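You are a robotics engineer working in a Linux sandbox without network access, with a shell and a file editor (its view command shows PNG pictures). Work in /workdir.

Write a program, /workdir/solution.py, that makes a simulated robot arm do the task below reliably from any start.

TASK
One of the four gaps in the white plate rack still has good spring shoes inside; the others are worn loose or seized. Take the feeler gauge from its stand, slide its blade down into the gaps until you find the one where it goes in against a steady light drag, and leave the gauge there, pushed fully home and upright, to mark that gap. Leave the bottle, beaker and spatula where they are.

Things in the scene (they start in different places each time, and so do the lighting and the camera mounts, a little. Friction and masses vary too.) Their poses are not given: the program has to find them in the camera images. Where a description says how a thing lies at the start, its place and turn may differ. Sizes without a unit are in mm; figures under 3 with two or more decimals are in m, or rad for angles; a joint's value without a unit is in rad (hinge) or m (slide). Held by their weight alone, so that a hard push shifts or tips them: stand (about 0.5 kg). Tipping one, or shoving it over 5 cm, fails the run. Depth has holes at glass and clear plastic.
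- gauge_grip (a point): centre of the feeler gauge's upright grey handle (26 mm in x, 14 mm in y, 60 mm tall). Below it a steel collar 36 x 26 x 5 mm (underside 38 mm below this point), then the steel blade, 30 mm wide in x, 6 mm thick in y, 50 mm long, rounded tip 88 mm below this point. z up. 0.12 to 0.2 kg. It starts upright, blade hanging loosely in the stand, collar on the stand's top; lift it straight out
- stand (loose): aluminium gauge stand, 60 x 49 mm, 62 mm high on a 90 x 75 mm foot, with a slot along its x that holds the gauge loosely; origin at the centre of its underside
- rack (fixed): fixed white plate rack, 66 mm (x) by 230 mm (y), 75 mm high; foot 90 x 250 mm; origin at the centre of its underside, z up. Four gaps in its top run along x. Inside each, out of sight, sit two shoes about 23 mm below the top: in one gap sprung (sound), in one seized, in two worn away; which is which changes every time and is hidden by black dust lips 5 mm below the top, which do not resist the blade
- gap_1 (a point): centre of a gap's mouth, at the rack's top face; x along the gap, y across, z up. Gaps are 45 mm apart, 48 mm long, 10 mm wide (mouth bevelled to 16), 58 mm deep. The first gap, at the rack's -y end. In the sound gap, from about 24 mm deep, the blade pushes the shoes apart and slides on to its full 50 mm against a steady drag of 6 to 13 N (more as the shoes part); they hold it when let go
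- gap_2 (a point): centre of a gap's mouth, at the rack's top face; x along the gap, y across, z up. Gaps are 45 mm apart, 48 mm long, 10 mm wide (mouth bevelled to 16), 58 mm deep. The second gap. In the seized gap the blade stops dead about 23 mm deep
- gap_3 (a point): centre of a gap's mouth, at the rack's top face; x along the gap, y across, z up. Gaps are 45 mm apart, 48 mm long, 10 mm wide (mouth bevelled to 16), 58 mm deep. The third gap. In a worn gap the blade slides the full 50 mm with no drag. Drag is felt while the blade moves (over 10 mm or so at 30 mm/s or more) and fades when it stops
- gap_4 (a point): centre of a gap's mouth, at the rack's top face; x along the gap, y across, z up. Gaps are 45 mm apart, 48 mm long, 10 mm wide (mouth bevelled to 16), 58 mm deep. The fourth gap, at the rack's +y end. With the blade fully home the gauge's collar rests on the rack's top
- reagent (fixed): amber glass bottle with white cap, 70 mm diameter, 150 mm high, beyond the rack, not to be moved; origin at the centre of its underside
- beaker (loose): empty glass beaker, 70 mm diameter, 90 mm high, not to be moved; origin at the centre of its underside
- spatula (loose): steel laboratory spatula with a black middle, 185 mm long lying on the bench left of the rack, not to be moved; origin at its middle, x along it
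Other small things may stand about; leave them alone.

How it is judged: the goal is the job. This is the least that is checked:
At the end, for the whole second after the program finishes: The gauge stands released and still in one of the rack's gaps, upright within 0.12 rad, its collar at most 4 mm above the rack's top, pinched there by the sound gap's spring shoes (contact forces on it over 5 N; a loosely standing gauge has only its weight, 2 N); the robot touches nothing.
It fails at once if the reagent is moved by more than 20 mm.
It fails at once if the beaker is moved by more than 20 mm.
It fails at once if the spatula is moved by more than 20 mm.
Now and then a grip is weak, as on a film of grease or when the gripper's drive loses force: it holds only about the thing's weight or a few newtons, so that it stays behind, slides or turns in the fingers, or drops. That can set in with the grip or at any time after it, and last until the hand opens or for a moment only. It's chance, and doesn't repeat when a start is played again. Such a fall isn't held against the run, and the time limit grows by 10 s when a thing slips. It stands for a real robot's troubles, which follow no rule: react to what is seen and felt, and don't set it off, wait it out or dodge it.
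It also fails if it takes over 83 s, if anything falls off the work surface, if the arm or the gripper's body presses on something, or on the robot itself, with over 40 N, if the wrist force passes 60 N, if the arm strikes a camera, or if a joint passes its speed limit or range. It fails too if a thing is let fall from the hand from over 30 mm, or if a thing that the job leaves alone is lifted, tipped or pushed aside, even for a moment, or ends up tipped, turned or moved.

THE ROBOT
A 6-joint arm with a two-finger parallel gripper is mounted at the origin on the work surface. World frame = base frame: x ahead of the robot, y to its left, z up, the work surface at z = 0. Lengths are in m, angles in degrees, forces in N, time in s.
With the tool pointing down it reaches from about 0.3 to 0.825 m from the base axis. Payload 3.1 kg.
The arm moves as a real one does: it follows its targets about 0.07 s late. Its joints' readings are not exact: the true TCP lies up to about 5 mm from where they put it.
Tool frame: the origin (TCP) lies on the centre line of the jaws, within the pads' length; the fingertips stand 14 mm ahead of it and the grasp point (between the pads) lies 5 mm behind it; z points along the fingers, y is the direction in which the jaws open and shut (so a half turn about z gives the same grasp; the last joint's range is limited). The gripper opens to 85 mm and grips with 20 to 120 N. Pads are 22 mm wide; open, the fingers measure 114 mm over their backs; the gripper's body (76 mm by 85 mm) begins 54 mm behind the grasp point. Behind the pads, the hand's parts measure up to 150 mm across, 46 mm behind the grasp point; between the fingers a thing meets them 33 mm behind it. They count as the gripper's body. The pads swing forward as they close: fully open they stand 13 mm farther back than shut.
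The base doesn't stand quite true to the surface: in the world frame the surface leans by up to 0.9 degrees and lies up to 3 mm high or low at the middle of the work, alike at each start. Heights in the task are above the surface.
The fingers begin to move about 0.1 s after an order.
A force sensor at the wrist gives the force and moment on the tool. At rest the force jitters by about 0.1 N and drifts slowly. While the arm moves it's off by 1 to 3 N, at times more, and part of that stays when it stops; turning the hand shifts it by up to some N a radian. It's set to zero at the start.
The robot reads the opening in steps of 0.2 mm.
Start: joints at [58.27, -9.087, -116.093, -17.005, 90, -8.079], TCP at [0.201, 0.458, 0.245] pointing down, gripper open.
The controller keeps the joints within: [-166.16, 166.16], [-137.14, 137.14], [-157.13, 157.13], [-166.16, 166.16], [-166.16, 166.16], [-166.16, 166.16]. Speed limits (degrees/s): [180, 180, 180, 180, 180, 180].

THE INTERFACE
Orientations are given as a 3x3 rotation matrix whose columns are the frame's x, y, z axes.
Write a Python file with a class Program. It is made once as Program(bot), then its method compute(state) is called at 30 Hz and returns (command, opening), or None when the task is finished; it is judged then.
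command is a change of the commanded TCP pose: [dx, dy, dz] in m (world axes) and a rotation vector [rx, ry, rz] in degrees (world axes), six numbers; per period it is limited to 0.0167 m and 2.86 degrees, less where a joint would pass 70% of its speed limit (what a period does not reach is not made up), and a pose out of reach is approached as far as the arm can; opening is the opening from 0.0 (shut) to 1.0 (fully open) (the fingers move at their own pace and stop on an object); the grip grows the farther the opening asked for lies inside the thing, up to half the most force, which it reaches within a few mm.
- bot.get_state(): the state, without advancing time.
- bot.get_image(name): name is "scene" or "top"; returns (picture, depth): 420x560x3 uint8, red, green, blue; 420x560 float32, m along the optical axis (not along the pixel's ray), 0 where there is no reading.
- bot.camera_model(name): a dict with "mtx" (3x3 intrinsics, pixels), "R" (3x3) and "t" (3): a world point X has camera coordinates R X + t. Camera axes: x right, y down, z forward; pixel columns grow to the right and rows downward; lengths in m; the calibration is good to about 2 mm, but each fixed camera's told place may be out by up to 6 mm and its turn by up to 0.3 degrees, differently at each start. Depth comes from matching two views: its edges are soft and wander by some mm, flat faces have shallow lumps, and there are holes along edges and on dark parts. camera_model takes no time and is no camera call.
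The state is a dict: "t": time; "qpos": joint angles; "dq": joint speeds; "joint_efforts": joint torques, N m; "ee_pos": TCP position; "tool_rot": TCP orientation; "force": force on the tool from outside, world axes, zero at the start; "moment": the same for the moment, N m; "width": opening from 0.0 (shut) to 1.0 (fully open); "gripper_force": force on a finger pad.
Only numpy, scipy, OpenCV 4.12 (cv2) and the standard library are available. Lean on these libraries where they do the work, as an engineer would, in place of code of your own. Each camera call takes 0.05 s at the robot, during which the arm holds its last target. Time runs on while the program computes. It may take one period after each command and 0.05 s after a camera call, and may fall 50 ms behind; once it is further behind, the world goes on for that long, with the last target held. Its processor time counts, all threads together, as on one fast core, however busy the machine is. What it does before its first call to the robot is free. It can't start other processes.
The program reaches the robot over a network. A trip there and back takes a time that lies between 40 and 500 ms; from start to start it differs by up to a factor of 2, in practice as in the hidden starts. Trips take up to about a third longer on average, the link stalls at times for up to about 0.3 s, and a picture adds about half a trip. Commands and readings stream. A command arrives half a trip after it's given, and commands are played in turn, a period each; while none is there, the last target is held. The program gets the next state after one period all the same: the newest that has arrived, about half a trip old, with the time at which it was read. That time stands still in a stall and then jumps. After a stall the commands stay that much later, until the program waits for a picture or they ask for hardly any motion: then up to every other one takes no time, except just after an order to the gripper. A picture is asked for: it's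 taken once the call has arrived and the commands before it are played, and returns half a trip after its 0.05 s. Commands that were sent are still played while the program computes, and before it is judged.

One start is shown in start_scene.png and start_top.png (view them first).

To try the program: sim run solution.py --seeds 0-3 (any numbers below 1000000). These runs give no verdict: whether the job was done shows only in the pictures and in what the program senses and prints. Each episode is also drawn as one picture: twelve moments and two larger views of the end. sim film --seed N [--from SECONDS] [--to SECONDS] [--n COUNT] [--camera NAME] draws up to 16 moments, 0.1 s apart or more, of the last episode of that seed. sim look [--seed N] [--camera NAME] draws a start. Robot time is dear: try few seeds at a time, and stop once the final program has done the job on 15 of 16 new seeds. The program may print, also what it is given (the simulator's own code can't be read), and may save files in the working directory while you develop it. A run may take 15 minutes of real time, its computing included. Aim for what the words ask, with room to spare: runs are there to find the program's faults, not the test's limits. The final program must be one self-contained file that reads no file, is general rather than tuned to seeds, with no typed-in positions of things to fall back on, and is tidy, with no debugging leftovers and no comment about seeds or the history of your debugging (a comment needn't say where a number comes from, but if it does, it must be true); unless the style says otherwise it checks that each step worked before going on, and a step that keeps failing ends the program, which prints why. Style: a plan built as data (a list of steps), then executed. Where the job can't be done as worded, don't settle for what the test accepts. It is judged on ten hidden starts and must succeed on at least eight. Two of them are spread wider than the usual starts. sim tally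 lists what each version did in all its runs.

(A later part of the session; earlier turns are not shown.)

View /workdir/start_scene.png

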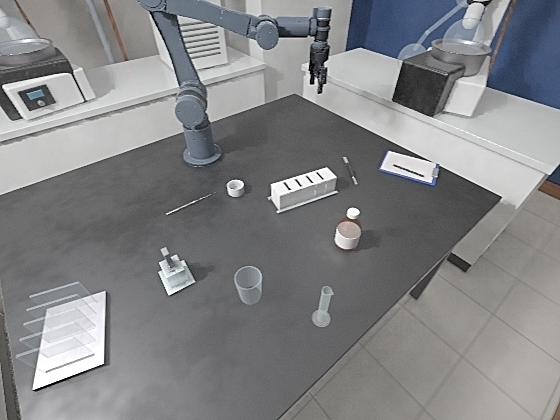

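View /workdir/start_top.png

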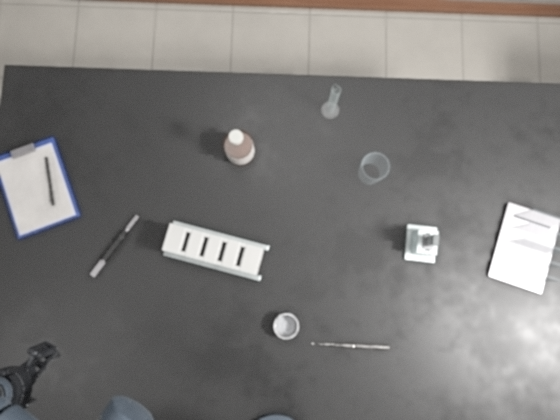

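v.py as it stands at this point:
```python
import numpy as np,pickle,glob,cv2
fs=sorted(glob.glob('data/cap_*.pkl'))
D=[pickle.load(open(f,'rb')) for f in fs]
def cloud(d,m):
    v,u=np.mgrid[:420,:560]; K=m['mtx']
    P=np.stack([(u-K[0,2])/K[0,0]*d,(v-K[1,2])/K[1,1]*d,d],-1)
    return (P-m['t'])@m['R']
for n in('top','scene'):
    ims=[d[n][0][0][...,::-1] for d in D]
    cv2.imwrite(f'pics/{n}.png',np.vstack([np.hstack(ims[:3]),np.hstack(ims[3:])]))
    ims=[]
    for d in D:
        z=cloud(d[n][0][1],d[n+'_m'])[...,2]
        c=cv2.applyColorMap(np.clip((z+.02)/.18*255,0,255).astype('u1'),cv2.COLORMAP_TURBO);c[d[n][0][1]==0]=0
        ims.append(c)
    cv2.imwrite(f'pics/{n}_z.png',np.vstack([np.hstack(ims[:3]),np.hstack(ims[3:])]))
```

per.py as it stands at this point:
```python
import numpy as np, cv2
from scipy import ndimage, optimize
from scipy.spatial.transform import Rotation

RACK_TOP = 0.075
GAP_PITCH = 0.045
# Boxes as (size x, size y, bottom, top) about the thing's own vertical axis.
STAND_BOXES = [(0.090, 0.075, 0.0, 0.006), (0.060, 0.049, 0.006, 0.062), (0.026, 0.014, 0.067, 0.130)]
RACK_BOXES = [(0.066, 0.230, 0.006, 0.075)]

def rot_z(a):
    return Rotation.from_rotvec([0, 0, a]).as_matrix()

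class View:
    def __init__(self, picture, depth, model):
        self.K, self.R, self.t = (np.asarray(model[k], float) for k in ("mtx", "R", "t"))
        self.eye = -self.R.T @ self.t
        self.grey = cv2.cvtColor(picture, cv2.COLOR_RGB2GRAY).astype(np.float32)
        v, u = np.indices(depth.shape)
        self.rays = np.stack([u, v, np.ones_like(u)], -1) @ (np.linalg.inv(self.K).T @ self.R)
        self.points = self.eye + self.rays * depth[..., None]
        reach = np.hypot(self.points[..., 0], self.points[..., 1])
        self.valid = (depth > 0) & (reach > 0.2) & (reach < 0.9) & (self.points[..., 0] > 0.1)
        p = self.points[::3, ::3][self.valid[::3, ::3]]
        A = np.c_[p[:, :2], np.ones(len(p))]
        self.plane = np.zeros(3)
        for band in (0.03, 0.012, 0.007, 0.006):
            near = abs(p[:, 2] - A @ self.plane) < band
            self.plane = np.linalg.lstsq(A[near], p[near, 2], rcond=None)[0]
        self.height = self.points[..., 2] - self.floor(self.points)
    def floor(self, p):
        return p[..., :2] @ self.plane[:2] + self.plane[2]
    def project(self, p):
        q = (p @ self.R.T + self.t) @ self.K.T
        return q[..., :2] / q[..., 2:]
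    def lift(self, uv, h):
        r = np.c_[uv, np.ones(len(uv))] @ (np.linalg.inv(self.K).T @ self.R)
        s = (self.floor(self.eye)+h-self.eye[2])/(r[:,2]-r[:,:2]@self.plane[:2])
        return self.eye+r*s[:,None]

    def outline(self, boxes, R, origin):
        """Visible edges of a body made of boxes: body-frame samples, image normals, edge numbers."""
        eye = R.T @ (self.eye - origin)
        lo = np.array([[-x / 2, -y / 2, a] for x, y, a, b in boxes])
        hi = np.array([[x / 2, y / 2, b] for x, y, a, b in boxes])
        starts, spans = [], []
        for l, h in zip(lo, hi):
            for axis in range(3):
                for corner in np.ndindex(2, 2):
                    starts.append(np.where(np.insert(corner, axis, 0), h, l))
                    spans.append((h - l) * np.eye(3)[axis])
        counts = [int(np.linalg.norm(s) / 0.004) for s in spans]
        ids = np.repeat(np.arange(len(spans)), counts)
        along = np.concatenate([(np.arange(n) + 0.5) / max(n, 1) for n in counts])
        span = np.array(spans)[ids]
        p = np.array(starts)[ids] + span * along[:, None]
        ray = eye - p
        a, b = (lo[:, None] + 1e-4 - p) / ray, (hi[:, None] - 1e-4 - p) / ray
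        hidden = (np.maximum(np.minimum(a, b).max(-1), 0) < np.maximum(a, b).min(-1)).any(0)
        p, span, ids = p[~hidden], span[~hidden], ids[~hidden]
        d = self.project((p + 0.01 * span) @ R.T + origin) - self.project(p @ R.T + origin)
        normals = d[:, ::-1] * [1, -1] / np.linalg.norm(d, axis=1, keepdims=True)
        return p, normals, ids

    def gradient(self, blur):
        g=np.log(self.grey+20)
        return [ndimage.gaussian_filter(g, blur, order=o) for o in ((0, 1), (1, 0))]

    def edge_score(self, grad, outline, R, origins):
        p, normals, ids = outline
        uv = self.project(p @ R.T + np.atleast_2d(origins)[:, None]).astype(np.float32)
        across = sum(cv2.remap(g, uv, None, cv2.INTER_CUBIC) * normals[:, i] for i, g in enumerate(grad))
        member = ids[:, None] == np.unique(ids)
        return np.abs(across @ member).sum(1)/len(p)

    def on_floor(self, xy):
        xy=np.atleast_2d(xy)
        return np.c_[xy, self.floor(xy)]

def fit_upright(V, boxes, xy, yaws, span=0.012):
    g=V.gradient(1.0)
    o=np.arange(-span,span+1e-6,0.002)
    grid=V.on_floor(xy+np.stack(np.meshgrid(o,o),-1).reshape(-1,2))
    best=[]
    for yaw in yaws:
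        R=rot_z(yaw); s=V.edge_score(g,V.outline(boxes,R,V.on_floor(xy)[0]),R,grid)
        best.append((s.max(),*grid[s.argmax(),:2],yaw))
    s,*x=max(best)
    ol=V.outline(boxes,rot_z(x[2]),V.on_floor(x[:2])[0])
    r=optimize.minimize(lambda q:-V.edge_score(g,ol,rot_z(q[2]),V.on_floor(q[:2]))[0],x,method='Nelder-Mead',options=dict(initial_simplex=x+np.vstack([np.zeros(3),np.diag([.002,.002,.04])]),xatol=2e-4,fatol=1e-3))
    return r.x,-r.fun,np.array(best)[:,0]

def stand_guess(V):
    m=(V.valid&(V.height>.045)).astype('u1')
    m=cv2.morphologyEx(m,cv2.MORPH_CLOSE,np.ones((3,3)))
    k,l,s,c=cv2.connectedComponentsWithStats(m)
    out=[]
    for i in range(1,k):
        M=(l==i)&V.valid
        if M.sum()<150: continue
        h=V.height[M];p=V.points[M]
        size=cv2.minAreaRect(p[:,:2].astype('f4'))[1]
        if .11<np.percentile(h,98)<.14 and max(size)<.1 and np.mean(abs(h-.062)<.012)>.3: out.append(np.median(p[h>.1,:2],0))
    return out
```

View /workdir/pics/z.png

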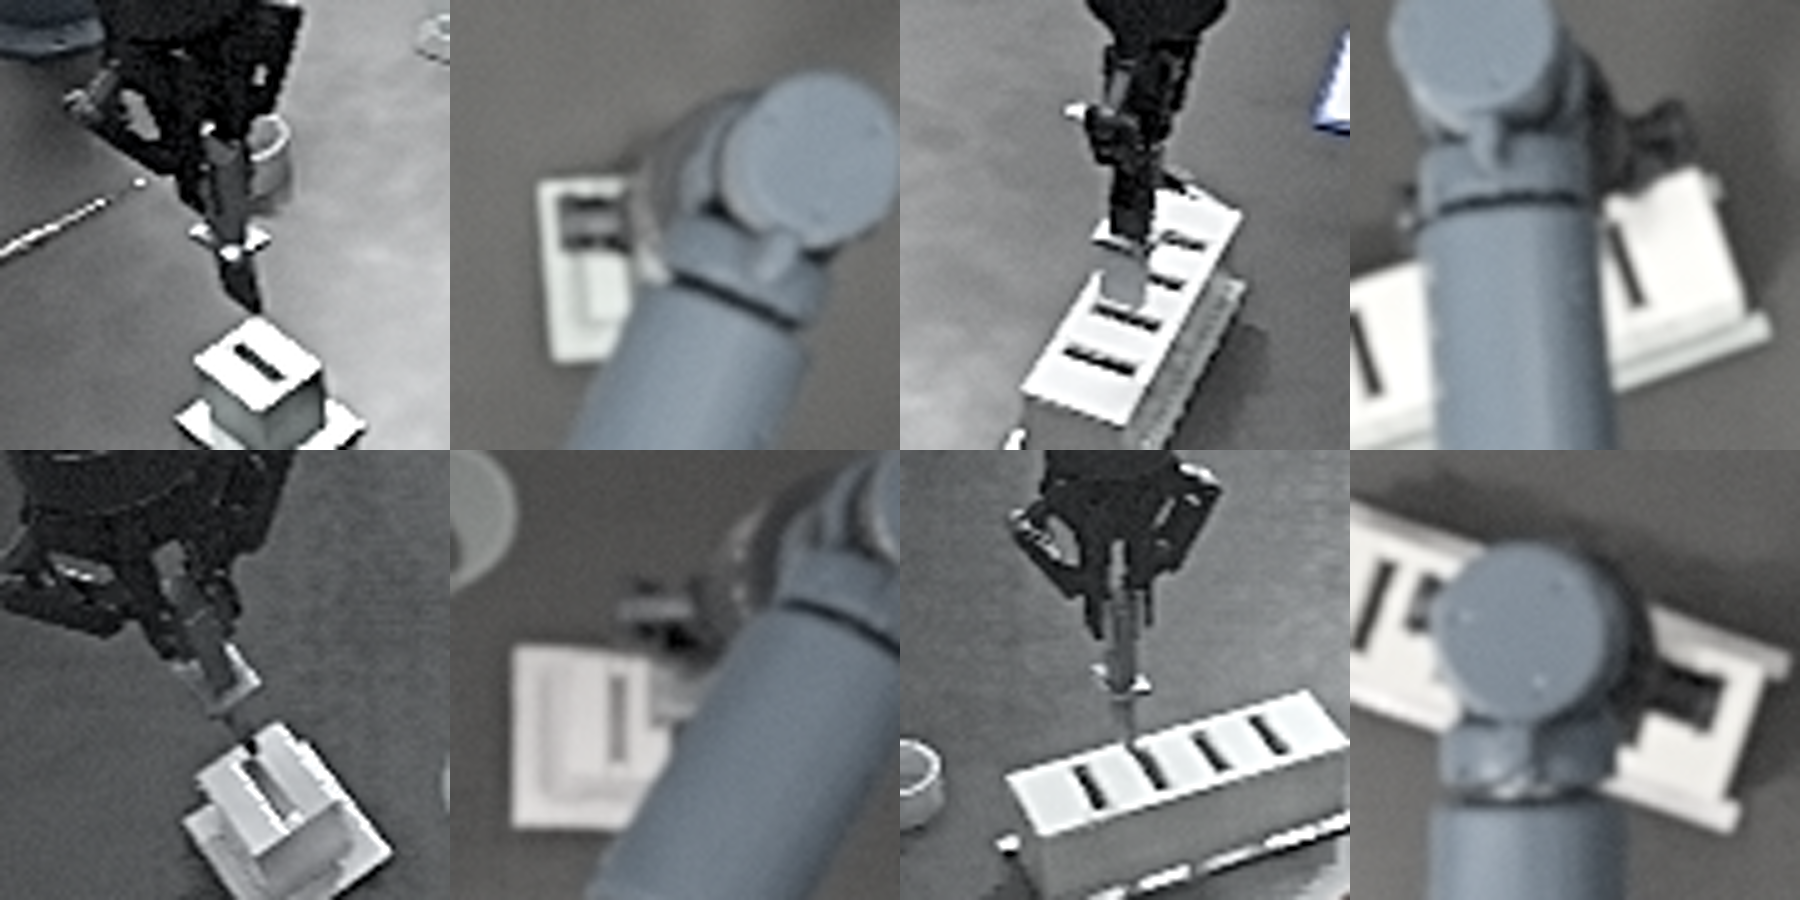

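```bash
cd /workdir; cat > solution.py <<'E'
"""Mark the plate rack's sound gap with the feeler gauge.

The cameras find the stand and the rack to some millimetres; the rack's top and the walls of a
gap are then found by touch. Each gap is tried with a stroke down and up. The gauge is pushed
home in the gap that drags, let go, and checked with the cameras.

The job is a list of steps (see make_plan). A step that fails raises Trouble and the plan is made
anew from what is known by then. Units are m, rad, N and s.
"""
from collections import Counter, deque, namedtuple

import cv2
import numpy as np
from scipy import ndimage, optimize
from scipy.spatial.transform import Rotation

PERIOD = 1 / 30
TIME_LIMIT = 83.0
MOST_FAILURES = 3               # of any one step
CAMERAS = ("top", "scene")
X, Y, Z = np.eye(3)
POINTING_DOWN = np.diag([1.0, -1.0, -1.0])

# Things, as boxes (size in x, size in y, bottom, top) about their own z axis.
STAND_TOP, RACK_TOP = 0.062, 0.075
BLADE_LENGTH = 0.050
GAUGE_LENGTH = 0.118
GAUGE = [(0.026, 0.014, 0.055, GAUGE_LENGTH), (0.036, 0.026, BLADE_LENGTH, 0.055),
         (0.030, 0.006, 0.0, BLADE_LENGTH)]     # the origin is the blade's tip
STAND = [(0.090, 0.075, 0.0, 0.006), (0.060, 0.049, 0.006, STAND_TOP), (0.026, 0.014, 0.067, 0.130)]
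RACK = [(0.090, 0.250, 0.0, 0.006), (0.066, 0.230, 0.006, RACK_TOP)]
GAP_Y = 0.045 * (np.arange(4) - 1.5)
LANDING_Y = -0.095              # the flat of the rack's top before the first gap
SHOE_DEPTH = 0.024

# Handling.
FULL_OPENING = 0.085
READY_OPENING = 0.050
TIP_TO_TCP = 0.098              # a high grip, which leaves room between handle and palm
TRAVEL_HEIGHT = 0.24            # of the empty hand's TCP
CARRY_CLEARANCE = 0.038         # more than the gauge can slide down and still be held
TALLEST_THING = 0.16
HOVER = 0.006
SOUND_DRAG, WORN_DRAG = 1.0, 0.6
WALL_FRICTION = 0.3
SIDE_STIFFNESS = 2300.0         # N/m
MOUTH_SEARCH = [(0, 0), (0, 0.010), (0, -0.010), (0.010, 0), (-0.010, 0), (0, 0.018), (0, -0.018)]


class Trouble(Exception):
    """A step did not work."""


class Pose(namedtuple("Pose", "R origin")):
    def at(self, local):
        """World coordinates of points given in this frame."""
        return np.asarray(local) @ self.R.T + self.origin

    def local(self, world):
        return (world - self.origin) @ self.R


def turn(rotvec):
    return Rotation.from_rotvec(rotvec).as_matrix()


def mean_pose(poses):
    return Pose(Rotation.from_matrix([p.R for p in poses]).mean().as_matrix(),
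                np.mean([p.origin for p in poses], axis=0))


# ---------------------------------------------------------------- seeing

class View:
    """One picture with its depth, and the bench's plane as this camera sees it."""

    def __init__(self, picture, depth, model, plane=None):
        self.K, self.R, self.t = (np.asarray(model[key], float) for key in ("mtx", "R", "t"))
        self.eye = -self.R.T @ self.t
        self.shade = np.log(cv2.cvtColor(picture, cv2.COLOR_RGB2GRAY).astype(np.float32) + 20)
        self.gradient = [ndimage.gaussian_filter(self.shade, 1.0, order=o) for o in ((0, 1), (1, 0))]
        v, u = np.indices(depth.shape)
        rays = np.stack([u, v, np.ones_like(u)], -1) @ (np.linalg.inv(self.K).T @ self.R)
        self.points = self.eye + rays * depth[..., None]
        self.holes = depth <= 0
        reach = np.hypot(self.points[..., 0], self.points[..., 1])
        self.valid = ~self.holes & (reach > 0.2) & (reach < 0.9) & (self.points[..., 0] > 0.1)
        self.plane = self.fit_plane() if plane is None else plane
        self.height = self.points[..., 2] - self.bench_z(self.points)

    def fit_plane(self):
        points = self.points[::3, ::3][self.valid[::3, ::3]]
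        basis = np.c_[points[:, :2], np.ones(len(points))]
        plane = np.zeros(3)
        for band in (0.03, 0.012, 0.007, 0.006):
            near = abs(points[:, 2] - basis @ plane) < band
            plane = np.linalg.lstsq(basis[near], points[near, 2], rcond=None)[0]
        return plane

    def bench_z(self, points):
        return points[..., :2] @ self.plane[:2] + self.plane[2]

    def standing(self, x, y, yaw):
        """The pose of a thing that stands on the bench."""
        lean = turn([self.plane[1], -self.plane[0], 0])
        return Pose(lean @ turn(yaw * Z), np.array([x, y, self.bench_z(np.array([x, y]))]))

    def project(self, points):
        image = (points @ self.R.T + self.t) @ self.K.T
        return image[..., :2] / image[..., 2:]

    def blobs(self, mask, least):
        """Points and heights of each connected part of the mask."""
        closed = cv2.morphologyEx((mask & self.valid).astype(np.uint8), cv2.MORPH_CLOSE, np.ones((3, 3)))
        count, labels, stats, _ = cv2.connectedComponentsWithStats(closed)
        for label in range(1, count):
            if stats[label, cv2.CC_STAT_AREA] >= least:
                part = (labels == label) & self.valid
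                yield self.points[part], self.height[part]

    def outline(self, boxes, pose):
        """Samples of the boxes' visible edges: local points, image normals, edge membership."""
        low = np.array([[-x / 2, -y / 2, bottom] for x, y, bottom, _ in boxes])
        high = np.array([[x / 2, y / 2, top] for x, y, _, top in boxes])
        starts, spans = [], []
        for a, b in zip(low, high):
            for axis, i, j in np.ndindex(3, 2, 2):
                starts.append(np.where(np.insert([i, j], axis, 0), b, a))
                spans.append((b - a) * np.eye(3)[axis])
        counts = [int(np.linalg.norm(span) / 0.004) for span in spans]
        edge = np.repeat(np.arange(len(spans)), counts)
        share = np.concatenate([(np.arange(n) + 0.5) / max(n, 1) for n in counts])
        spans = np.array(spans)[edge]
        points = np.array(starts)[edge] + spans * share[:, None]
        rays = pose.local(self.eye) - points
        near, far = (low[:, None] + 1e-4 - points) / rays, (high[:, None] - 1e-4 - points) / rays
        hidden = (np.minimum(near, far).max(-1).clip(0) < np.maximum(near, far).min(-1)).any(0)
        points, spans, edge = points[~hidden], spans[~hidden], edge[~hidden]
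        along = self.project(pose.at(points + 0.01 * spans)) - self.project(pose.at(points))
        normals = along[:, ::-1] * [1, -1] / np.linalg.norm(along, axis=1, keepdims=True)
        return points, normals, edge[:, None] == np.unique(edge)

    def contrast(self, outline, pose, shifts=np.zeros((1, 3))):
        """Mean contrast across an outline's edges, for each shift of the pose."""
        points, normals, membership = outline
        pixels = self.project(pose.at(points) + shifts[:, None]).astype(np.float32)
        across = sum(cv2.remap(g, pixels, None, cv2.INTER_CUBIC) * n
                     for g, n in zip(self.gradient, normals.T))
        return abs(across @ membership).sum(1) / len(points)


def grid(span, step=0.002):
    ticks = np.arange(-span, span + step / 2, step)
    return np.stack(np.meshgrid(ticks, ticks, [0.0]), -1).reshape(-1, 3)


def climb(score, start, steps):
    """The nearest maximum of a score, and its value."""
    steps = np.asarray(steps)
    simplex = np.vstack([np.zeros(len(steps)), np.eye(len(steps))])
    best = optimize.minimize(lambda q: -score(start + q * steps), simplex[0], method="Nelder-Mead",
                             options=dict(initial_simplex=simplex, xatol=0.05, fatol=1e-3))
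    return start + best.x * steps, -best.fun


def fit_standing(view, boxes, xy, yaws, span):
    """Match a standing thing's edges to the picture; returns (x, y, yaw) and the contrast."""
    shifts, tries = grid(span), []
    for yaw in yaws:
        pose = view.standing(*xy, yaw)
        scores = view.contrast(view.outline(boxes, pose), pose, shifts)
        tries.append((scores.max(), *(xy + shifts[scores.argmax(), :2]), yaw))
    start = np.array(max(tries)[1:])
    outline = view.outline(boxes, view.standing(*start))
    return climb(lambda q: view.contrast(outline, view.standing(*q))[0], start, [0.002, 0.002, 0.03])


def locate(views, boxes, guesses):
    """A standing thing's pose in each view, from the best of the guesses (xy, yaws), or None."""
    top, scene = views
    fits = [fit_standing(top, boxes, xy, yaws, 0.012) for xy, yaws in guesses]
    if not fits:
        return None
    first = max(fits, key=lambda fit: fit[1])[0]
    second = fit_standing(scene, boxes, first[:2], [first[2]], 0.022)[0]
    if abs(second[2] - first[2]) > np.radians(3):
        second = first
    return [top.standing(*first), scene.standing(*second)]


def find_stand(views):
    """The stand with the gauge in it."""
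    guesses = []
    for points, heights in views[0].blobs(views[0].height > 0.045, 150):
        size = max(cv2.minAreaRect(points[:, :2].astype(np.float32))[1])
        if size < 0.1 and 0.108 < np.percentile(heights, 98) < 0.14 \
                and np.mean(abs(heights - STAND_TOP) < 0.012) > 0.3:
            guesses.append((np.median(points[heights > 0.1, :2], axis=0), np.radians(np.arange(-90, 90, 6))))
    return locate(views, STAND, guesses)


def find_rack(views):
    guesses = []
    for points, _ in views[0].blobs(abs(views[0].height - RACK_TOP) < 0.012, 1000):
        centre, size, angle = cv2.minAreaRect(points[:, :2].astype(np.float32))
        if abs(max(size) - 0.23) < 0.03 and abs(min(size) - 0.066) < 0.025:
            yaw = (angle + (0 if size[1] > size[0] else 90) + 90) % 180 - 90
            guesses.append((np.array(centre), np.radians(yaw + np.arange(-4, 5, 2))))
    return locate(views, RACK, guesses)


def find_gauge_in_rack(views, racks):
    """The gap that the gauge stands in and the gauge's pose in the rack's frame, or None."""
    points = racks[0].local(views[0].points[views[0].valid])
    points = points[(abs(points[:, 0]) < 0.033) & (abs(points[:, 1]) < 0.1)
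                    & (points[:, 2] > RACK_TOP + 0.05) & (points[:, 2] < RACK_TOP + GAUGE_LENGTH)]
    if len(points) < 12:
        return None
    gap = int(np.argmin(abs(GAP_Y - np.median(points[:, 1]))))
    sunk = np.clip(RACK_TOP + GAUGE_LENGTH - np.percentile(points[:, 2], 90), 0.02, BLADE_LENGTH)

    def in_rack(x, y, depth, lean_x, lean_y):
        R = turn([lean_x, lean_y, 0])
        return Pose(R, np.array([x, GAP_Y[gap] + y, RACK_TOP]) - depth * R[:, 2])

    def in_world(rack, q):
        pose = in_rack(*q)
        return Pose(rack.R @ pose.R, rack.at(pose.origin))

    def score(q):
        return sum(view.contrast(outline, in_world(rack, q))[0]
                   for view, rack, outline in zip(views, racks, outlines))

    outlines = [view.outline(GAUGE[:2], in_world(rack, [0, 0, sunk, 0, 0])) for view, rack in zip(views, racks)]
    starts = [np.array([x, 0, sunk + deeper, lean_x, lean_y])
              for x in np.arange(-0.008, 0.009, 0.004) for deeper in (-0.004, 0, 0.004)
              for lean_x in (-0.14, -0.07, 0, 0.07, 0.14) for lean_y in (-0.1, 0, 0.1)]
    best = climb(score, max(starts, key=score), [0.002, 0.001, 0.002, 0.04, 0.04])[0]
    return gap, in_rack(*best)


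def way_is_clear(view, start, end):
    """Whether nothing as tall as the rack, and no glass, stands between two places."""
    line = np.linspace(start, end, 30)[:, :2]
    line = line[np.linalg.norm(line - start[:2], axis=1) > 0.04]
    spots = (line[:, None] + grid(0.035, 0.005)[:, :2]).reshape(-1, 2)
    spots = np.c_[spots, view.bench_z(spots) + RACK_TOP]
    spots = spots[np.linalg.norm(spots[:, :2] - start[:2], axis=1) > 0.06]
    blocked = ndimage.binary_opening(view.holes | (view.height > RACK_TOP + 0.012), np.ones((4, 4)))
    u, v = view.project(spots).T
    return not ndimage.map_coordinates(blocked, [v, u], order=0).any()


# ---------------------------------------------------------------- moving

class Arm:
    """Motions, as generators that advance the goal by one period per yield."""

    def __init__(self, state):
        self.history = deque([state], maxlen=150)
        self.clock = state["t"]
        self.lag = 0.6          # from giving a command to seeing its effect
        self.zero = np.zeros(3)
        self.opening = FULL_OPENING
        self.goal = self.sent = None
        self.adopt_pose()

    def update(self, state):
        self.clock = max(self.clock + PERIOD, state["t"])
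        if state["t"] > self.state["t"]:
            self.history.append(state)

    def command(self):
        shift = self.goal.origin - self.sent.origin
        twist = Rotation.from_matrix(self.goal.R @ self.sent.R.T).as_rotvec(degrees=True)
        self.sent = self.goal
        return np.r_[shift, twist], self.opening / FULL_OPENING

    def adopt_pose(self):
        """Take the pose at which the arm rests for the commanded one."""
        self.goal = self.sent = Pose(np.array(self.state["tool_rot"]), np.array(self.state["ee_pos"]))

    @property
    def state(self):
        return self.history[-1]

    @property
    def position(self):
        return self.state["ee_pos"]

    @property
    def width(self):
        return self.state["width"] * FULL_OPENING

    def force(self, samples=3):
        return np.median([s["force"] for s in list(self.history)[-samples:]], axis=0) - self.zero

    def tare(self):
        self.zero = self.zero + self.force(9)

    def stiffness(self, way):
        """N/m along a direction; up and down the arm gets softer as it reaches out."""
        upright = 2300.0 / np.hypot(*self.position[:2])
        return upright if abs(way[2]) > 0.7 else SIDE_STIFFNESS

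    def pause(self, seconds):
        for _ in range(round(seconds / PERIOD)):
            yield

    def catch_up(self, extra=0.0):
        """Wait until the readings show the effect of all commands so far."""
        until = self.clock + self.lag + extra
        while self.state["t"] < until:
            yield

    def move(self, position, R=None, speed=0.2, least=0.4):
        """A smooth straight move at this mean speed; it does not wait for the arm."""
        start = self.goal
        twist = np.zeros(3) if R is None else Rotation.from_matrix(R @ start.R.T).as_rotvec()
        seconds = max(np.linalg.norm(position - start.origin) / speed, np.linalg.norm(twist) / 0.8, least)
        for phase in np.linspace(0, np.pi, round(seconds / PERIOD) + 1)[1:]:
            share = (1 - np.cos(phase)) / 2
            self.goal = Pose(turn(share * twist) @ start.R, start.origin + share * (position - start.origin))
            yield

    def arrive(self, within=0.003):
        """Wait for the arm to reach its goal."""
        until = self.clock + self.lag + 1.2
        while (miss := np.linalg.norm(self.position - self.goal.origin)) > within:
            if self.state["t"] > until:
                if miss > 0.008:
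                    raise Trouble(f"the arm stopped {miss * 1000:.0f} mm short of its goal")
                return
            yield

    def feel(self, target, stop, most, slack=0.002):
        """Move towards a target; True if a force `stop` resists on the way.

        The goal never leads the last reading by more than would press with the force `most`,
        however late the readings are. The move ends once the arm is within `slack` of the target.
        """
        start = self.goal.origin
        distance = np.linalg.norm(target - start)
        way = (target - start) / max(distance, 1e-9)
        lead = most / self.stiffness(way)
        step = lead / self.lag * PERIOD
        done, moved_at = 0.0, self.clock
        while -self.force() @ way < stop:
            reached = (self.position - start) @ way
            ahead = min(done + step, reached + lead, distance)
            if ahead > done + step / 10 or ahead == distance > done:
                done, moved_at = ahead, self.clock
                self.goal = Pose(self.goal.R, start + done * way)
            elif done == distance and reached > distance - slack:
                return False
            elif self.state["t"] > moved_at + self.lag + 0.5:
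                return done < distance
            yield
        return True

    def fingers(self, opening, seconds):
        for self.opening in np.linspace(self.opening, opening, round(seconds / PERIOD) + 1)[1:]:
            yield


# ---------------------------------------------------------------- the job

Step = namedtuple("Step", "action arguments", defaults=[()])

LOOK_AGAIN = [Step("let_go"), Step("stand_back"), Step("find_gauge")]
PICK_UP = [Step("reach"), Step("grip")]
GO_TO_RACK = [Step("lift"), Step("carry"), Step("touch_top")]
FINISH = [Step("push_home"), Step("let_go"), Step("stand_back"), Step("inspect")]


class Program:
    def __init__(self, bot):
        self.bot = bot
        self.arm = Arm(bot.get_state())
        self.first_views = None
        self.racks = None       # the rack as each camera sees it
        self.rack = None        # and where the arm finds it
        self.stand = None
        self.gauge = None       # where the gauge was last seen
        self.holding = False
        self.in_gap = None      # the gap that the held blade is in
        self.top_z = None       # TCP height in the rack's frame with the tip on the rack's top
        self.centred = False    # whether a gap's walls have been felt
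        self.verdicts = {}
        self.run = self.execute()

    def compute(self, state):
        self.arm.update(state)
        try:
            next(self.run)
        except StopIteration:
            return None
        return self.arm.command()

    # The plan.

    def make_plan(self):
        """The steps that are left to do."""
        if self.rack is None:
            start = [Step("survey")] + PICK_UP
        elif self.holding and self.in_gap is None:
            start = []
        else:
            start = LOOK_AGAIN + PICK_UP
        tests = [Step("test_gap", (gap,)) for gap in range(len(GAP_Y)) if gap not in self.verdicts]
        return start + GO_TO_RACK + tests + FINISH

    def execute(self):
        failures = Counter()
        plan = deque(self.make_plan())
        while plan:
            step = plan.popleft()
            try:
                for _ in getattr(self, step.action)(*step.arguments):
                    yield
                    if self.holding and self.arm.width < 0.007:
                        self.holding = False
                        raise Trouble("the gauge has left the fingers")
            except Trouble as trouble:
                self.say(f"{step.action}: {trouble}")
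                failures[step] += 1
                if failures[step] >= MOST_FAILURES:
                    self.say(f"giving up, as {step.action} keeps failing")
                    return
                self.verdicts = {gap: kind for gap, kind in self.verdicts.items() if kind != "sound"}
                yield from self.ease_off()
                plan = deque(self.make_plan())

    def say(self, text):
        print(f"[{self.arm.clock:5.1f} s] {text}")

    # Helpers.

    def look(self):
        began = self.bot.get_state()["t"]
        pictures = [self.bot.get_image(name) for name in CAMERAS]
        self.arm.update(self.bot.get_state())
        planes = [view.plane for view in self.first_views] if self.first_views else [None, None]
        return [View(*picture, self.bot.camera_model(name), plane)
                for name, picture, plane in zip(CAMERAS, pictures, planes)], self.arm.state["t"] - began

    def blade_at(self, y, depth, x=0.0):
        """The TCP position that puts the blade's tip this deep under the rack's top."""
        return self.rack.at([x, y, self.top_z - depth])

    def depth(self, position=None):
        return self.top_z - self.rack.local(self.arm.position if position is None else position)[2]

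    def rack_force(self, samples=3):
        return self.arm.force(samples) @ self.rack.R

    def shift_rack(self, x, y):
        self.rack = Pose(self.rack.R, self.rack.at([x, y, 0]))

    def ease_off(self):
        """Stop, and take the load off whatever the hand presses on."""
        yield from self.arm.catch_up(0.1)
        if np.linalg.norm(self.arm.position - self.arm.goal.origin) > 0.002:
            yield from self.arm.move(self.arm.position)

    # The steps.

    def survey(self):
        arm = self.arm
        yield from arm.pause(0.1)
        views, seconds = self.look()
        arm.lag = np.clip(seconds / len(CAMERAS) + 0.05, 0.3, 0.8)
        arm.adopt_pose()
        stands, self.racks = find_stand(views), find_rack(views)
        if stands is None or self.racks is None:
            raise Trouble(f"the {'stand' if stands is None else 'rack'} is not to be seen")
        self.first_views = views
        self.stand, self.rack = mean_pose(stands), mean_pose(self.racks)
        self.gauge = Pose(self.stand.R, self.stand.at((STAND_TOP - BLADE_LENGTH) * Z))

    def reach(self):
        arm = self.arm
        grasp = self.gauge.at(TIP_TO_TCP * Z)
        arm.opening = READY_OPENING
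        yield from arm.move(np.r_[grasp[:2], max(TRAVEL_HEIGHT - 0.04, grasp[2] + 0.06)],
                            self.gauge.R @ POINTING_DOWN, speed=0.28)
        yield from arm.move(grasp + 0.042 * Z, speed=0.1)
        yield from arm.arrive(0.005)
        arm.tare()
        yield from arm.move(grasp, speed=0.06)
        yield from arm.arrive()
        if np.linalg.norm(arm.force()) > 8:
            raise Trouble("the fingers have met something")

    def grip(self):
        arm = self.arm
        yield from arm.fingers(0.030, 0.1)
        yield from arm.fingers(0.010, 0.6)
        yield from arm.fingers(0.0, 0.1)
        yield from arm.catch_up(0.15)
        if not 0.010 < arm.width < 0.018:
            raise Trouble(f"the fingers closed to {arm.width * 1000:.0f} mm, not on the handle")
        self.holding = True

    def lift(self):
        arm = self.arm
        landing = self.rack.at([0, LANDING_Y, 0])
        over_rack = np.all(abs(self.rack.local(arm.position)[:2]) < [0.033, 0.115])
        clear = over_rack or way_is_clear(self.first_views[0], arm.position, landing)
        height = (RACK_TOP if clear else TALLEST_THING) + CARRY_CLEARANCE + TIP_TO_TCP
        rise = max(height - self.rack.local(arm.goal.origin)[2], 0.0)
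        yield from arm.move(arm.goal.origin + rise * self.rack.R[:, 2], speed=0.09)
        yield from arm.arrive(0.008)
        self.in_gap = None

    def carry(self):
        arm = self.arm
        height = self.rack.local(arm.goal.origin)[2]
        yield from arm.move(self.rack.at([0, LANDING_Y, height]), self.rack.R @ POINTING_DOWN, least=0.9)
        low = RACK_TOP + CARRY_CLEARANCE + TIP_TO_TCP
        if height > low + 0.005:
            yield from arm.move(self.rack.at([0, LANDING_Y, low]), speed=0.1)
        yield from arm.arrive(0.005)

    def touch_top(self):
        """Learn the height of the blade's tip from the rack's top."""
        arm = self.arm
        self.top_z = RACK_TOP + TIP_TO_TCP
        arm.tare()
        touched = (yield from arm.feel(self.blade_at(LANDING_Y, -0.006), 6, 38, slack=np.inf)) \
            or (yield from arm.feel(self.blade_at(LANDING_Y, 0.028), 6, 24))
        if not touched:
            raise Trouble("the blade has not met the rack's top")
        yield from arm.pause(0.2)
        self.top_z -= self.depth()
        yield from arm.move(self.blade_at(LANDING_Y, -HOVER))
        yield from arm.arrive(0.004)

    def test_gap(self, gap):
        if "sound" in self.verdicts.values():
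            return
        arm, y = self.arm, GAP_Y[gap]
        yield from self.hop(y)
        yield from self.enter(gap)
        if (yield from arm.feel(self.blade_at(y, 0.032), 15, 28, slack=0.004)):
            if abs(self.depth() - SHOE_DEPTH) > 0.0035:
                raise Trouble(f"stopped {self.depth() * 1000:.0f} mm deep: the gauge has slid in the fingers")
            verdict = "seized"
        else:
            verdict = yield from self.judge_drag(y)
        self.verdicts[gap] = verdict
        self.say(f"gap {gap + 1} is {verdict}")
        if verdict != "sound":
            yield from arm.move(self.blade_at(y, -HOVER), speed=0.05)
            self.in_gap = None
            yield from arm.pause(0.15)

    def hop(self, y):
        """Pass low over the rack's top; a gauge that has slid down catches in its gap."""
        if (yield from self.arm.feel(self.blade_at(y, -HOVER), 8, 38, slack=0.004)):
            raise Trouble("the blade has caught on the rack")

    def enter(self, gap):
        """Bring the blade into a gap, to just above the shoes."""
        arm, y = self.arm, GAP_Y[gap]
        search = deque(MOUTH_SEARCH)
        place = np.array(search.popleft(), float)
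        for _ in range(len(MOUTH_SEARCH) + 3):
            arm.tare()
            if not (yield from arm.feel(self.blade_at(y + place[1], 0.010, place[0]), 3, 28, slack=0.005)):
                break
            yield from arm.pause(0.25)
            _, side, up = self.rack_force()
            if abs(side) > max(0.5 * up, 1.5):
                place[1] += 0.004 * np.sign(side)
            elif search:
                place = np.array(search.popleft(), float)
            else:
                raise Trouble(f"the mouth of gap {gap + 1} is not to be found")
            yield from arm.move(arm.goal.origin + (self.depth(arm.goal.origin) + HOVER) * self.rack.R[:, 2])
            yield from arm.move(self.blade_at(y + place[1], -HOVER, place[0]))
            yield from arm.arrive()
        else:
            raise Trouble(f"the blade does not go into gap {gap + 1}")
        self.shift_rack(*place)
        if not self.centred or place.any():
            yield from self.centre(y)
        self.in_gap = gap
        yield from arm.move(self.blade_at(y, SHOE_DEPTH - 0.003), speed=0.04, least=0.2)

    def centre(self, y):
        """Feel both walls of the gap and take their middle for the gap's place."""
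        arm, depth, walls = self.arm, 0.014, []
        yield from arm.move(self.blade_at(y, depth), least=0.2)
        for side in (1, -1):
            if not (yield from arm.feel(self.blade_at(y + side * 0.014, depth), 2.5, 13)):
                raise Trouble("no wall beside the blade: it is not in the gap")
            walls.append(self.rack.local(arm.position)[1] + self.rack_force()[1] / (4 * SIDE_STIFFNESS))
            yield from arm.move(self.blade_at(walls[-1] - side * 0.002, depth), least=0.2)
        self.shift_rack(0, np.mean(walls) - y)
        self.centred = True
        yield from arm.move(self.blade_at(y, depth), least=0.2)

    def judge_drag(self, y):
        """Tell the shoes' drag from none, and from the rub of a wall."""
        for _ in range(3):
            drag, side = yield from self.stroke(y)
            self.say(f"drag {drag:.1f} N, side force {np.linalg.norm(side):.1f} N")
            if drag - WALL_FRICTION * np.linalg.norm(side) > SOUND_DRAG:
                return "sound"
            self.shift_rack(*np.clip(side / SIDE_STIFFNESS, -0.002, 0.002))
            if drag < WORN_DRAG:
                return "worn"
        return "sound" if drag > SOUND_DRAG else "worn"

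    def stroke(self, y):
        """Slide down and up between the shoes; returns the drag and the mean side force.

        Half the difference of the two ways leaves out the sensor's bias and the gauge's weight.
        """
        arm = self.arm
        began = arm.state["t"]
        yield from arm.move(self.blade_at(y, 0.044), speed=0.035, least=0.3)
        yield from arm.pause(0.15)
        yield from arm.move(self.blade_at(y, 0.028), speed=0.035)
        yield from arm.catch_up(-0.1)
        until = arm.clock + 0.6
        while self.depth() > 0.034 and arm.state["t"] < until:
            yield
        states = [s for s in arm.history if s["t"] > began]
        depths = np.array([self.depth(s["ee_pos"]) for s in states])
        forces = np.array([s["force"] - arm.zero for s in states]) @ self.rack.R
        rates = np.gradient(depths, [s["t"] for s in states])
        between = (depths > 0.031) & (depths < 0.043)
        down, up = forces[between & (rates > 0.008)], forces[between & (rates < -0.008)]
        if min(len(down), len(up)) < 2 or forces[:, 2].max() > 22:
            raise Trouble("the stroke was blocked: the gauge has slid in the fingers")
        down, up = np.median(down, axis=0), np.median(up, axis=0)
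        return (down[2] - up[2]) / 2, (down[:2] + up[:2]) / 2

    def push_home(self):
        """The collar must meet the rack's top firmly, at the blade's length."""
        arm = self.arm
        if self.in_gap is None:
            self.verdicts = {}
            raise Trouble("none of the gaps dragged")
        y = GAP_Y[self.in_gap]
        yield from arm.move(self.blade_at(y, 0.045), speed=0.035)
        stopped = yield from arm.feel(self.blade_at(y, BLADE_LENGTH + 0.007), 14, 26)
        if not stopped or abs(self.depth() - BLADE_LENGTH) > 0.0025:
            raise Trouble(f"no firm stop at the blade's length ({self.depth() * 1000:.0f} mm deep): "
                          "the gauge has slid in the fingers")
        self.say(f"home at {self.depth() * 1000:.1f} mm")
        yield from arm.move(self.blade_at(y, self.depth() + 0.001))

    def let_go(self):
        arm = self.arm
        if self.holding and self.depth(arm.goal.origin) < SHOE_DEPTH:
            yield from arm.feel(self.blade_at(GAP_Y[self.in_gap], SHOE_DEPTH), 8, 24)
            yield from self.ease_off()
        self.holding, self.in_gap = False, None
        yield from arm.fingers(READY_OPENING, 0.5)
        yield from arm.catch_up()
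        if arm.width < 0.03:
            yield from arm.catch_up()
        if arm.width < 0.03:
            raise Trouble("the fingers have not opened")

    def stand_back(self):
        """Rise, and swing out of both cameras' view of the rack and the stand."""
        arm = self.arm
        yield from arm.move(np.r_[arm.goal.origin[:2], max(TRAVEL_HEIGHT, arm.goal.origin[2])], speed=0.14)
        far_end = self.rack.at([0, GAP_Y[-1], 0])
        bearing = np.arctan2(far_end[1], far_end[0]) + 0.4
        yield from arm.move(np.array([0.45 * np.cos(bearing), 0.45 * np.sin(bearing), TRAVEL_HEIGHT]), speed=0.28)

    def find_gauge(self):
        views, _ = self.look()
        yield
        if found := find_gauge_in_rack(views, self.racks):
            gap, pose = found
            self.say(f"the gauge stands in gap {gap + 1}")
            x, _, z = pose.origin
            self.gauge = Pose(self.rack.R, self.rack.at([x, GAP_Y[gap], z]))
        elif stands := find_stand(views):
            self.say("the gauge is in its stand")
            self.stand = mean_pose(stands)
            self.gauge = Pose(self.stand.R, self.stand.at((STAND_TOP - BLADE_LENGTH) * Z))
        else:
            raise Trouble("the gauge is not to be seen")

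    def inspect(self):
        views, _ = self.look()
        yield
        found = find_gauge_in_rack(views, self.racks)
        if found is None or self.verdicts.get(found[0]) != "sound":
            raise Trouble("the gauge is not in the sound gap")
        gap, pose = found
        proud = pose.at(BLADE_LENGTH * Z)[2] - RACK_TOP
        lean = np.arccos(pose.R[2, 2])
        self.say(f"gap {gap + 1}: collar {proud * 1000:.1f} mm above the top, lean {lean:.2f} rad")
E
cat > dev_tail.py <<'E'


import pickle as _pk
_P=Program
class Program(_P):
    def __init__(s,bot):
        s.log=[];s.ims=[];s.tag='';s.k=int(abs(bot.camera_model('top')['t'][0])*1e7)
        class B:
            get_state=staticmethod(bot.get_state);camera_model=staticmethod(bot.camera_model)
            def get_image(_,n):
                r=bot.get_image(n);s.ims.append((n,s.tag,*r,bot.camera_model(n)));return r
        s.times=[]
        for n in 'survey reach grip lift carry touch_top hop enter centre judge_drag push_home let_go stand_back find_gauge inspect'.split()+EXTRA:
            def w(n=n,f=getattr(s,n)):
                def g(*a):
                    s.tag=n;s.times.append(f'{n} {s.arm.clock:.1f}');r=yield from f(*a);return r
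                return g
            setattr(s,n,w())
        _P.__init__(s,B())
    def compute(s,st):
        r=_P.compute(s,st)
        if r is not None: r=inject(s,st,r)
        s.log.append(dict(st,cmd=s.arm.goal.origin,tag=s.tag,rack=s.rack and tuple(s.rack),top=s.top_z,zero=s.arm.zero))
        if r is None or len(s.log)%600==0 or 82.5<st['t']<82.6: _pk.dump((s.log,s.ims),open(f'data/run_{s.k}.pkl','wb'))
        if r is None:
            print('key',s.k,'lag %.2f'%s.arm.lag,'shift',np.round(mean_pose(s.racks).local(s.rack.origin)*1e3,1),'top %.1f'%((s.top_z or 0)*1e3-173),'|',', '.join(s.times))
        return r
E
cat > inj0.py <<'E'
EXTRA=[]
def inject(s,st,r): return r
E
cat > t3.py <<'E'
from v import D
from solution import *
import time
np.set_printoptions(precision=1,suppress=True,linewidth=200)
for d in D:
    t=time.time();V=[View(*d[n][0],d[n+'_m']) for n in CAMERAS]
    r=find_rack(V);s=find_stand(V)
    print([(p.origin*1e3,round(np.degrees(np.arctan2(p.R[1,0],p.R[0,0])),1)) for p in r],(r[0].origin-r[1].origin)*1e3,(s[0].origin-s[1].origin)*1e3,way_is_clear(V[0],s[0].origin,r[0].at([0,LANDING_Y,0])),time.time()-t)
E
python3 t3.py; cat solution.py dev_tail.py inj0.py > dev.py; sim run dev.py --seeds 0-3
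```

```text
[(array([683.2,   4.3,   4.3]), np.float64(-8.7)), (array([681.6,   2.2,   0.5]), np.float64(-8.1))] [1.6 2.1 3.7] [-1.4  4.6  2.4] True 0.38455867767333984
[(array([623.5, 178.9,  -6. ]), np.float64(18.3)), (array([629.8, 165.4,  -0.7]), np.float64(18.2))] [-6.2 13.5 -5.3] [-4.9  8.5 -5.7] True 0.3640024662017822
[(array([522.3, 126.4,  -0.8]), np.float64(-16.3)), (array([511.4, 133.7,  -3.6]), np.float64(-16.4))] [10.9 -7.2  2.8] [10.4 -3.3  4.5] True 0.37616467475891113
[(array([683.1,  32. ,  -5.9]), np.float64(-17.0)), (array([681.8,  34.1,   4.4]), np.float64(-16.7))] [  1.3  -2.1 -10.4] [-1.4 -0.5 -9.7] True 0.3516411781311035
[(array([483.7,  14.6,   1.7]), np.float64(3.3)), (array([481.6,  18.6,  -2.7]), np.float64(3.3))] [ 2.1 -4.   4.3] [ 1.4 -4.8  4.8] True 0.3634064197540283
[(array([468.1, 108.4,   1.8]), np.float64(-19.5)), (array([459.9, 107. ,   7.4]), np.float64(-19.1))] [ 8.2  1.4 -5.7] [ 7.9  2.9 -4. ] True 0.31119751930236816
seed 0: stopped at 83.00 s: out of time (83.0 s, 0.23 s of it while the program computed)
  peaks (forces smoothed over 0.04 s; joint_speed as a share of its limit): {'wrist_N': 9.93, 'joint_speed': 0.34}
  printed:
    [ 65.4 s] test_gap: no wall beside the blade: it is not in the gap
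seed 1: stopped at 83.00 s: out of time (83.0 s, 0.28 s of it while the program computed)
  peaks (forces smoothed over 0.04 s; joint_speed as a share of its limit): {'wrist_N': 12.01, 'joint_speed': 0.37}
  printed:
    [ 37.5 s] drag 1.6 N, side force 8.3 N
    [ 38.9 s] drag 1.2 N, side force 8.0 N
    [ 40.4 s] drag 1.6 N, side force 6.4 N
    [ 40.4 s] gap 1 is sound
    [ 43.8 s] push_home: no firm stop at the blade's length (50 mm deep): the gauge has slid in the fingers
    [ 48.9 s] the gauge stands in gap 1
    [ 74.0 s] drag 2.0 N, side force 5.0 N
    [ 75.5 s] drag 1.4 N, side force 7.9 N
    [ 76.9 s] test_gap: the stroke was blocked: the gauge has slid in the fingers
seed 2: stopped at 83.00 s: out of time (83.0 s, 0.51 s of it while the program computed)
  peaks (forces smoothed over 0.04 s; joint_speed as a share of its limit): {'wrist_N': 12.96, 'joint_speed': 0.38}
  printed:
    [ 53.0 s] drag 1.1 N, side force 6.2 N
    [ 54.7 s] drag 1.7 N, side force 7.7 N
    [ 56.3 s] test_gap: the stroke was blocked: the gauge has slid in the fingers
    [ 64.4 s] the gauge stands in gap 1
seed 3: ran (78.15 s, 0.28 s of it while the program computed)
  peaks (forces smoothed over 0.04 s; joint_speed as a share of its limit): {'wrist_N': 50.69, 'joint_speed': 0.38}
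  printed:
    [ 46.4 s] test_gap: the stroke was blocked: the gauge has slid in the fingers
    [ 50.9 s] the gauge stands in gap 1
    [ 56.5 s] reach: the arm stopped 34 mm short of its goal
    [ 61.0 s] the gauge stands in gap 1
    [ 66.5 s] reach: the arm stopped 39 mm short of its goal
    [ 71.0 s] the gauge stands in gap 1
    [ 76.6 s] reach: the arm stopped 43 mm short of its goal
    [ 76.6 s] giving up, as reach keeps failing
    key 29797 lag 0.42 shift [ 0.  4. -0.] top 11.1 | survey 0.0, reach 0.7, grip 8.7, lift 10.1, carry 11.4, touch_top 14.6, hop 20.6, enter 21.4, centre 30.3, judge_drag 45.1, let_go 47.4, stand_back 48.3, find_gauge 50.0, reach 50.9, let_go 57.5, stand_back 58.4, find_gauge 60.0, reach 61.0, let_go 67.5, stand_back 68.4, find_gauge 70.1, reach 71.0
seed 0 drawn, picture: /workdir/pics/film_12_0.png
seed 1 drawn, picture: /workdir/pics/film_12_1.png
seed 2 drawn, picture: /workdir/pics/film_12_2.png
seed 3 drawn, picture: /workdir/pics/film_12_3.png
4 run
```

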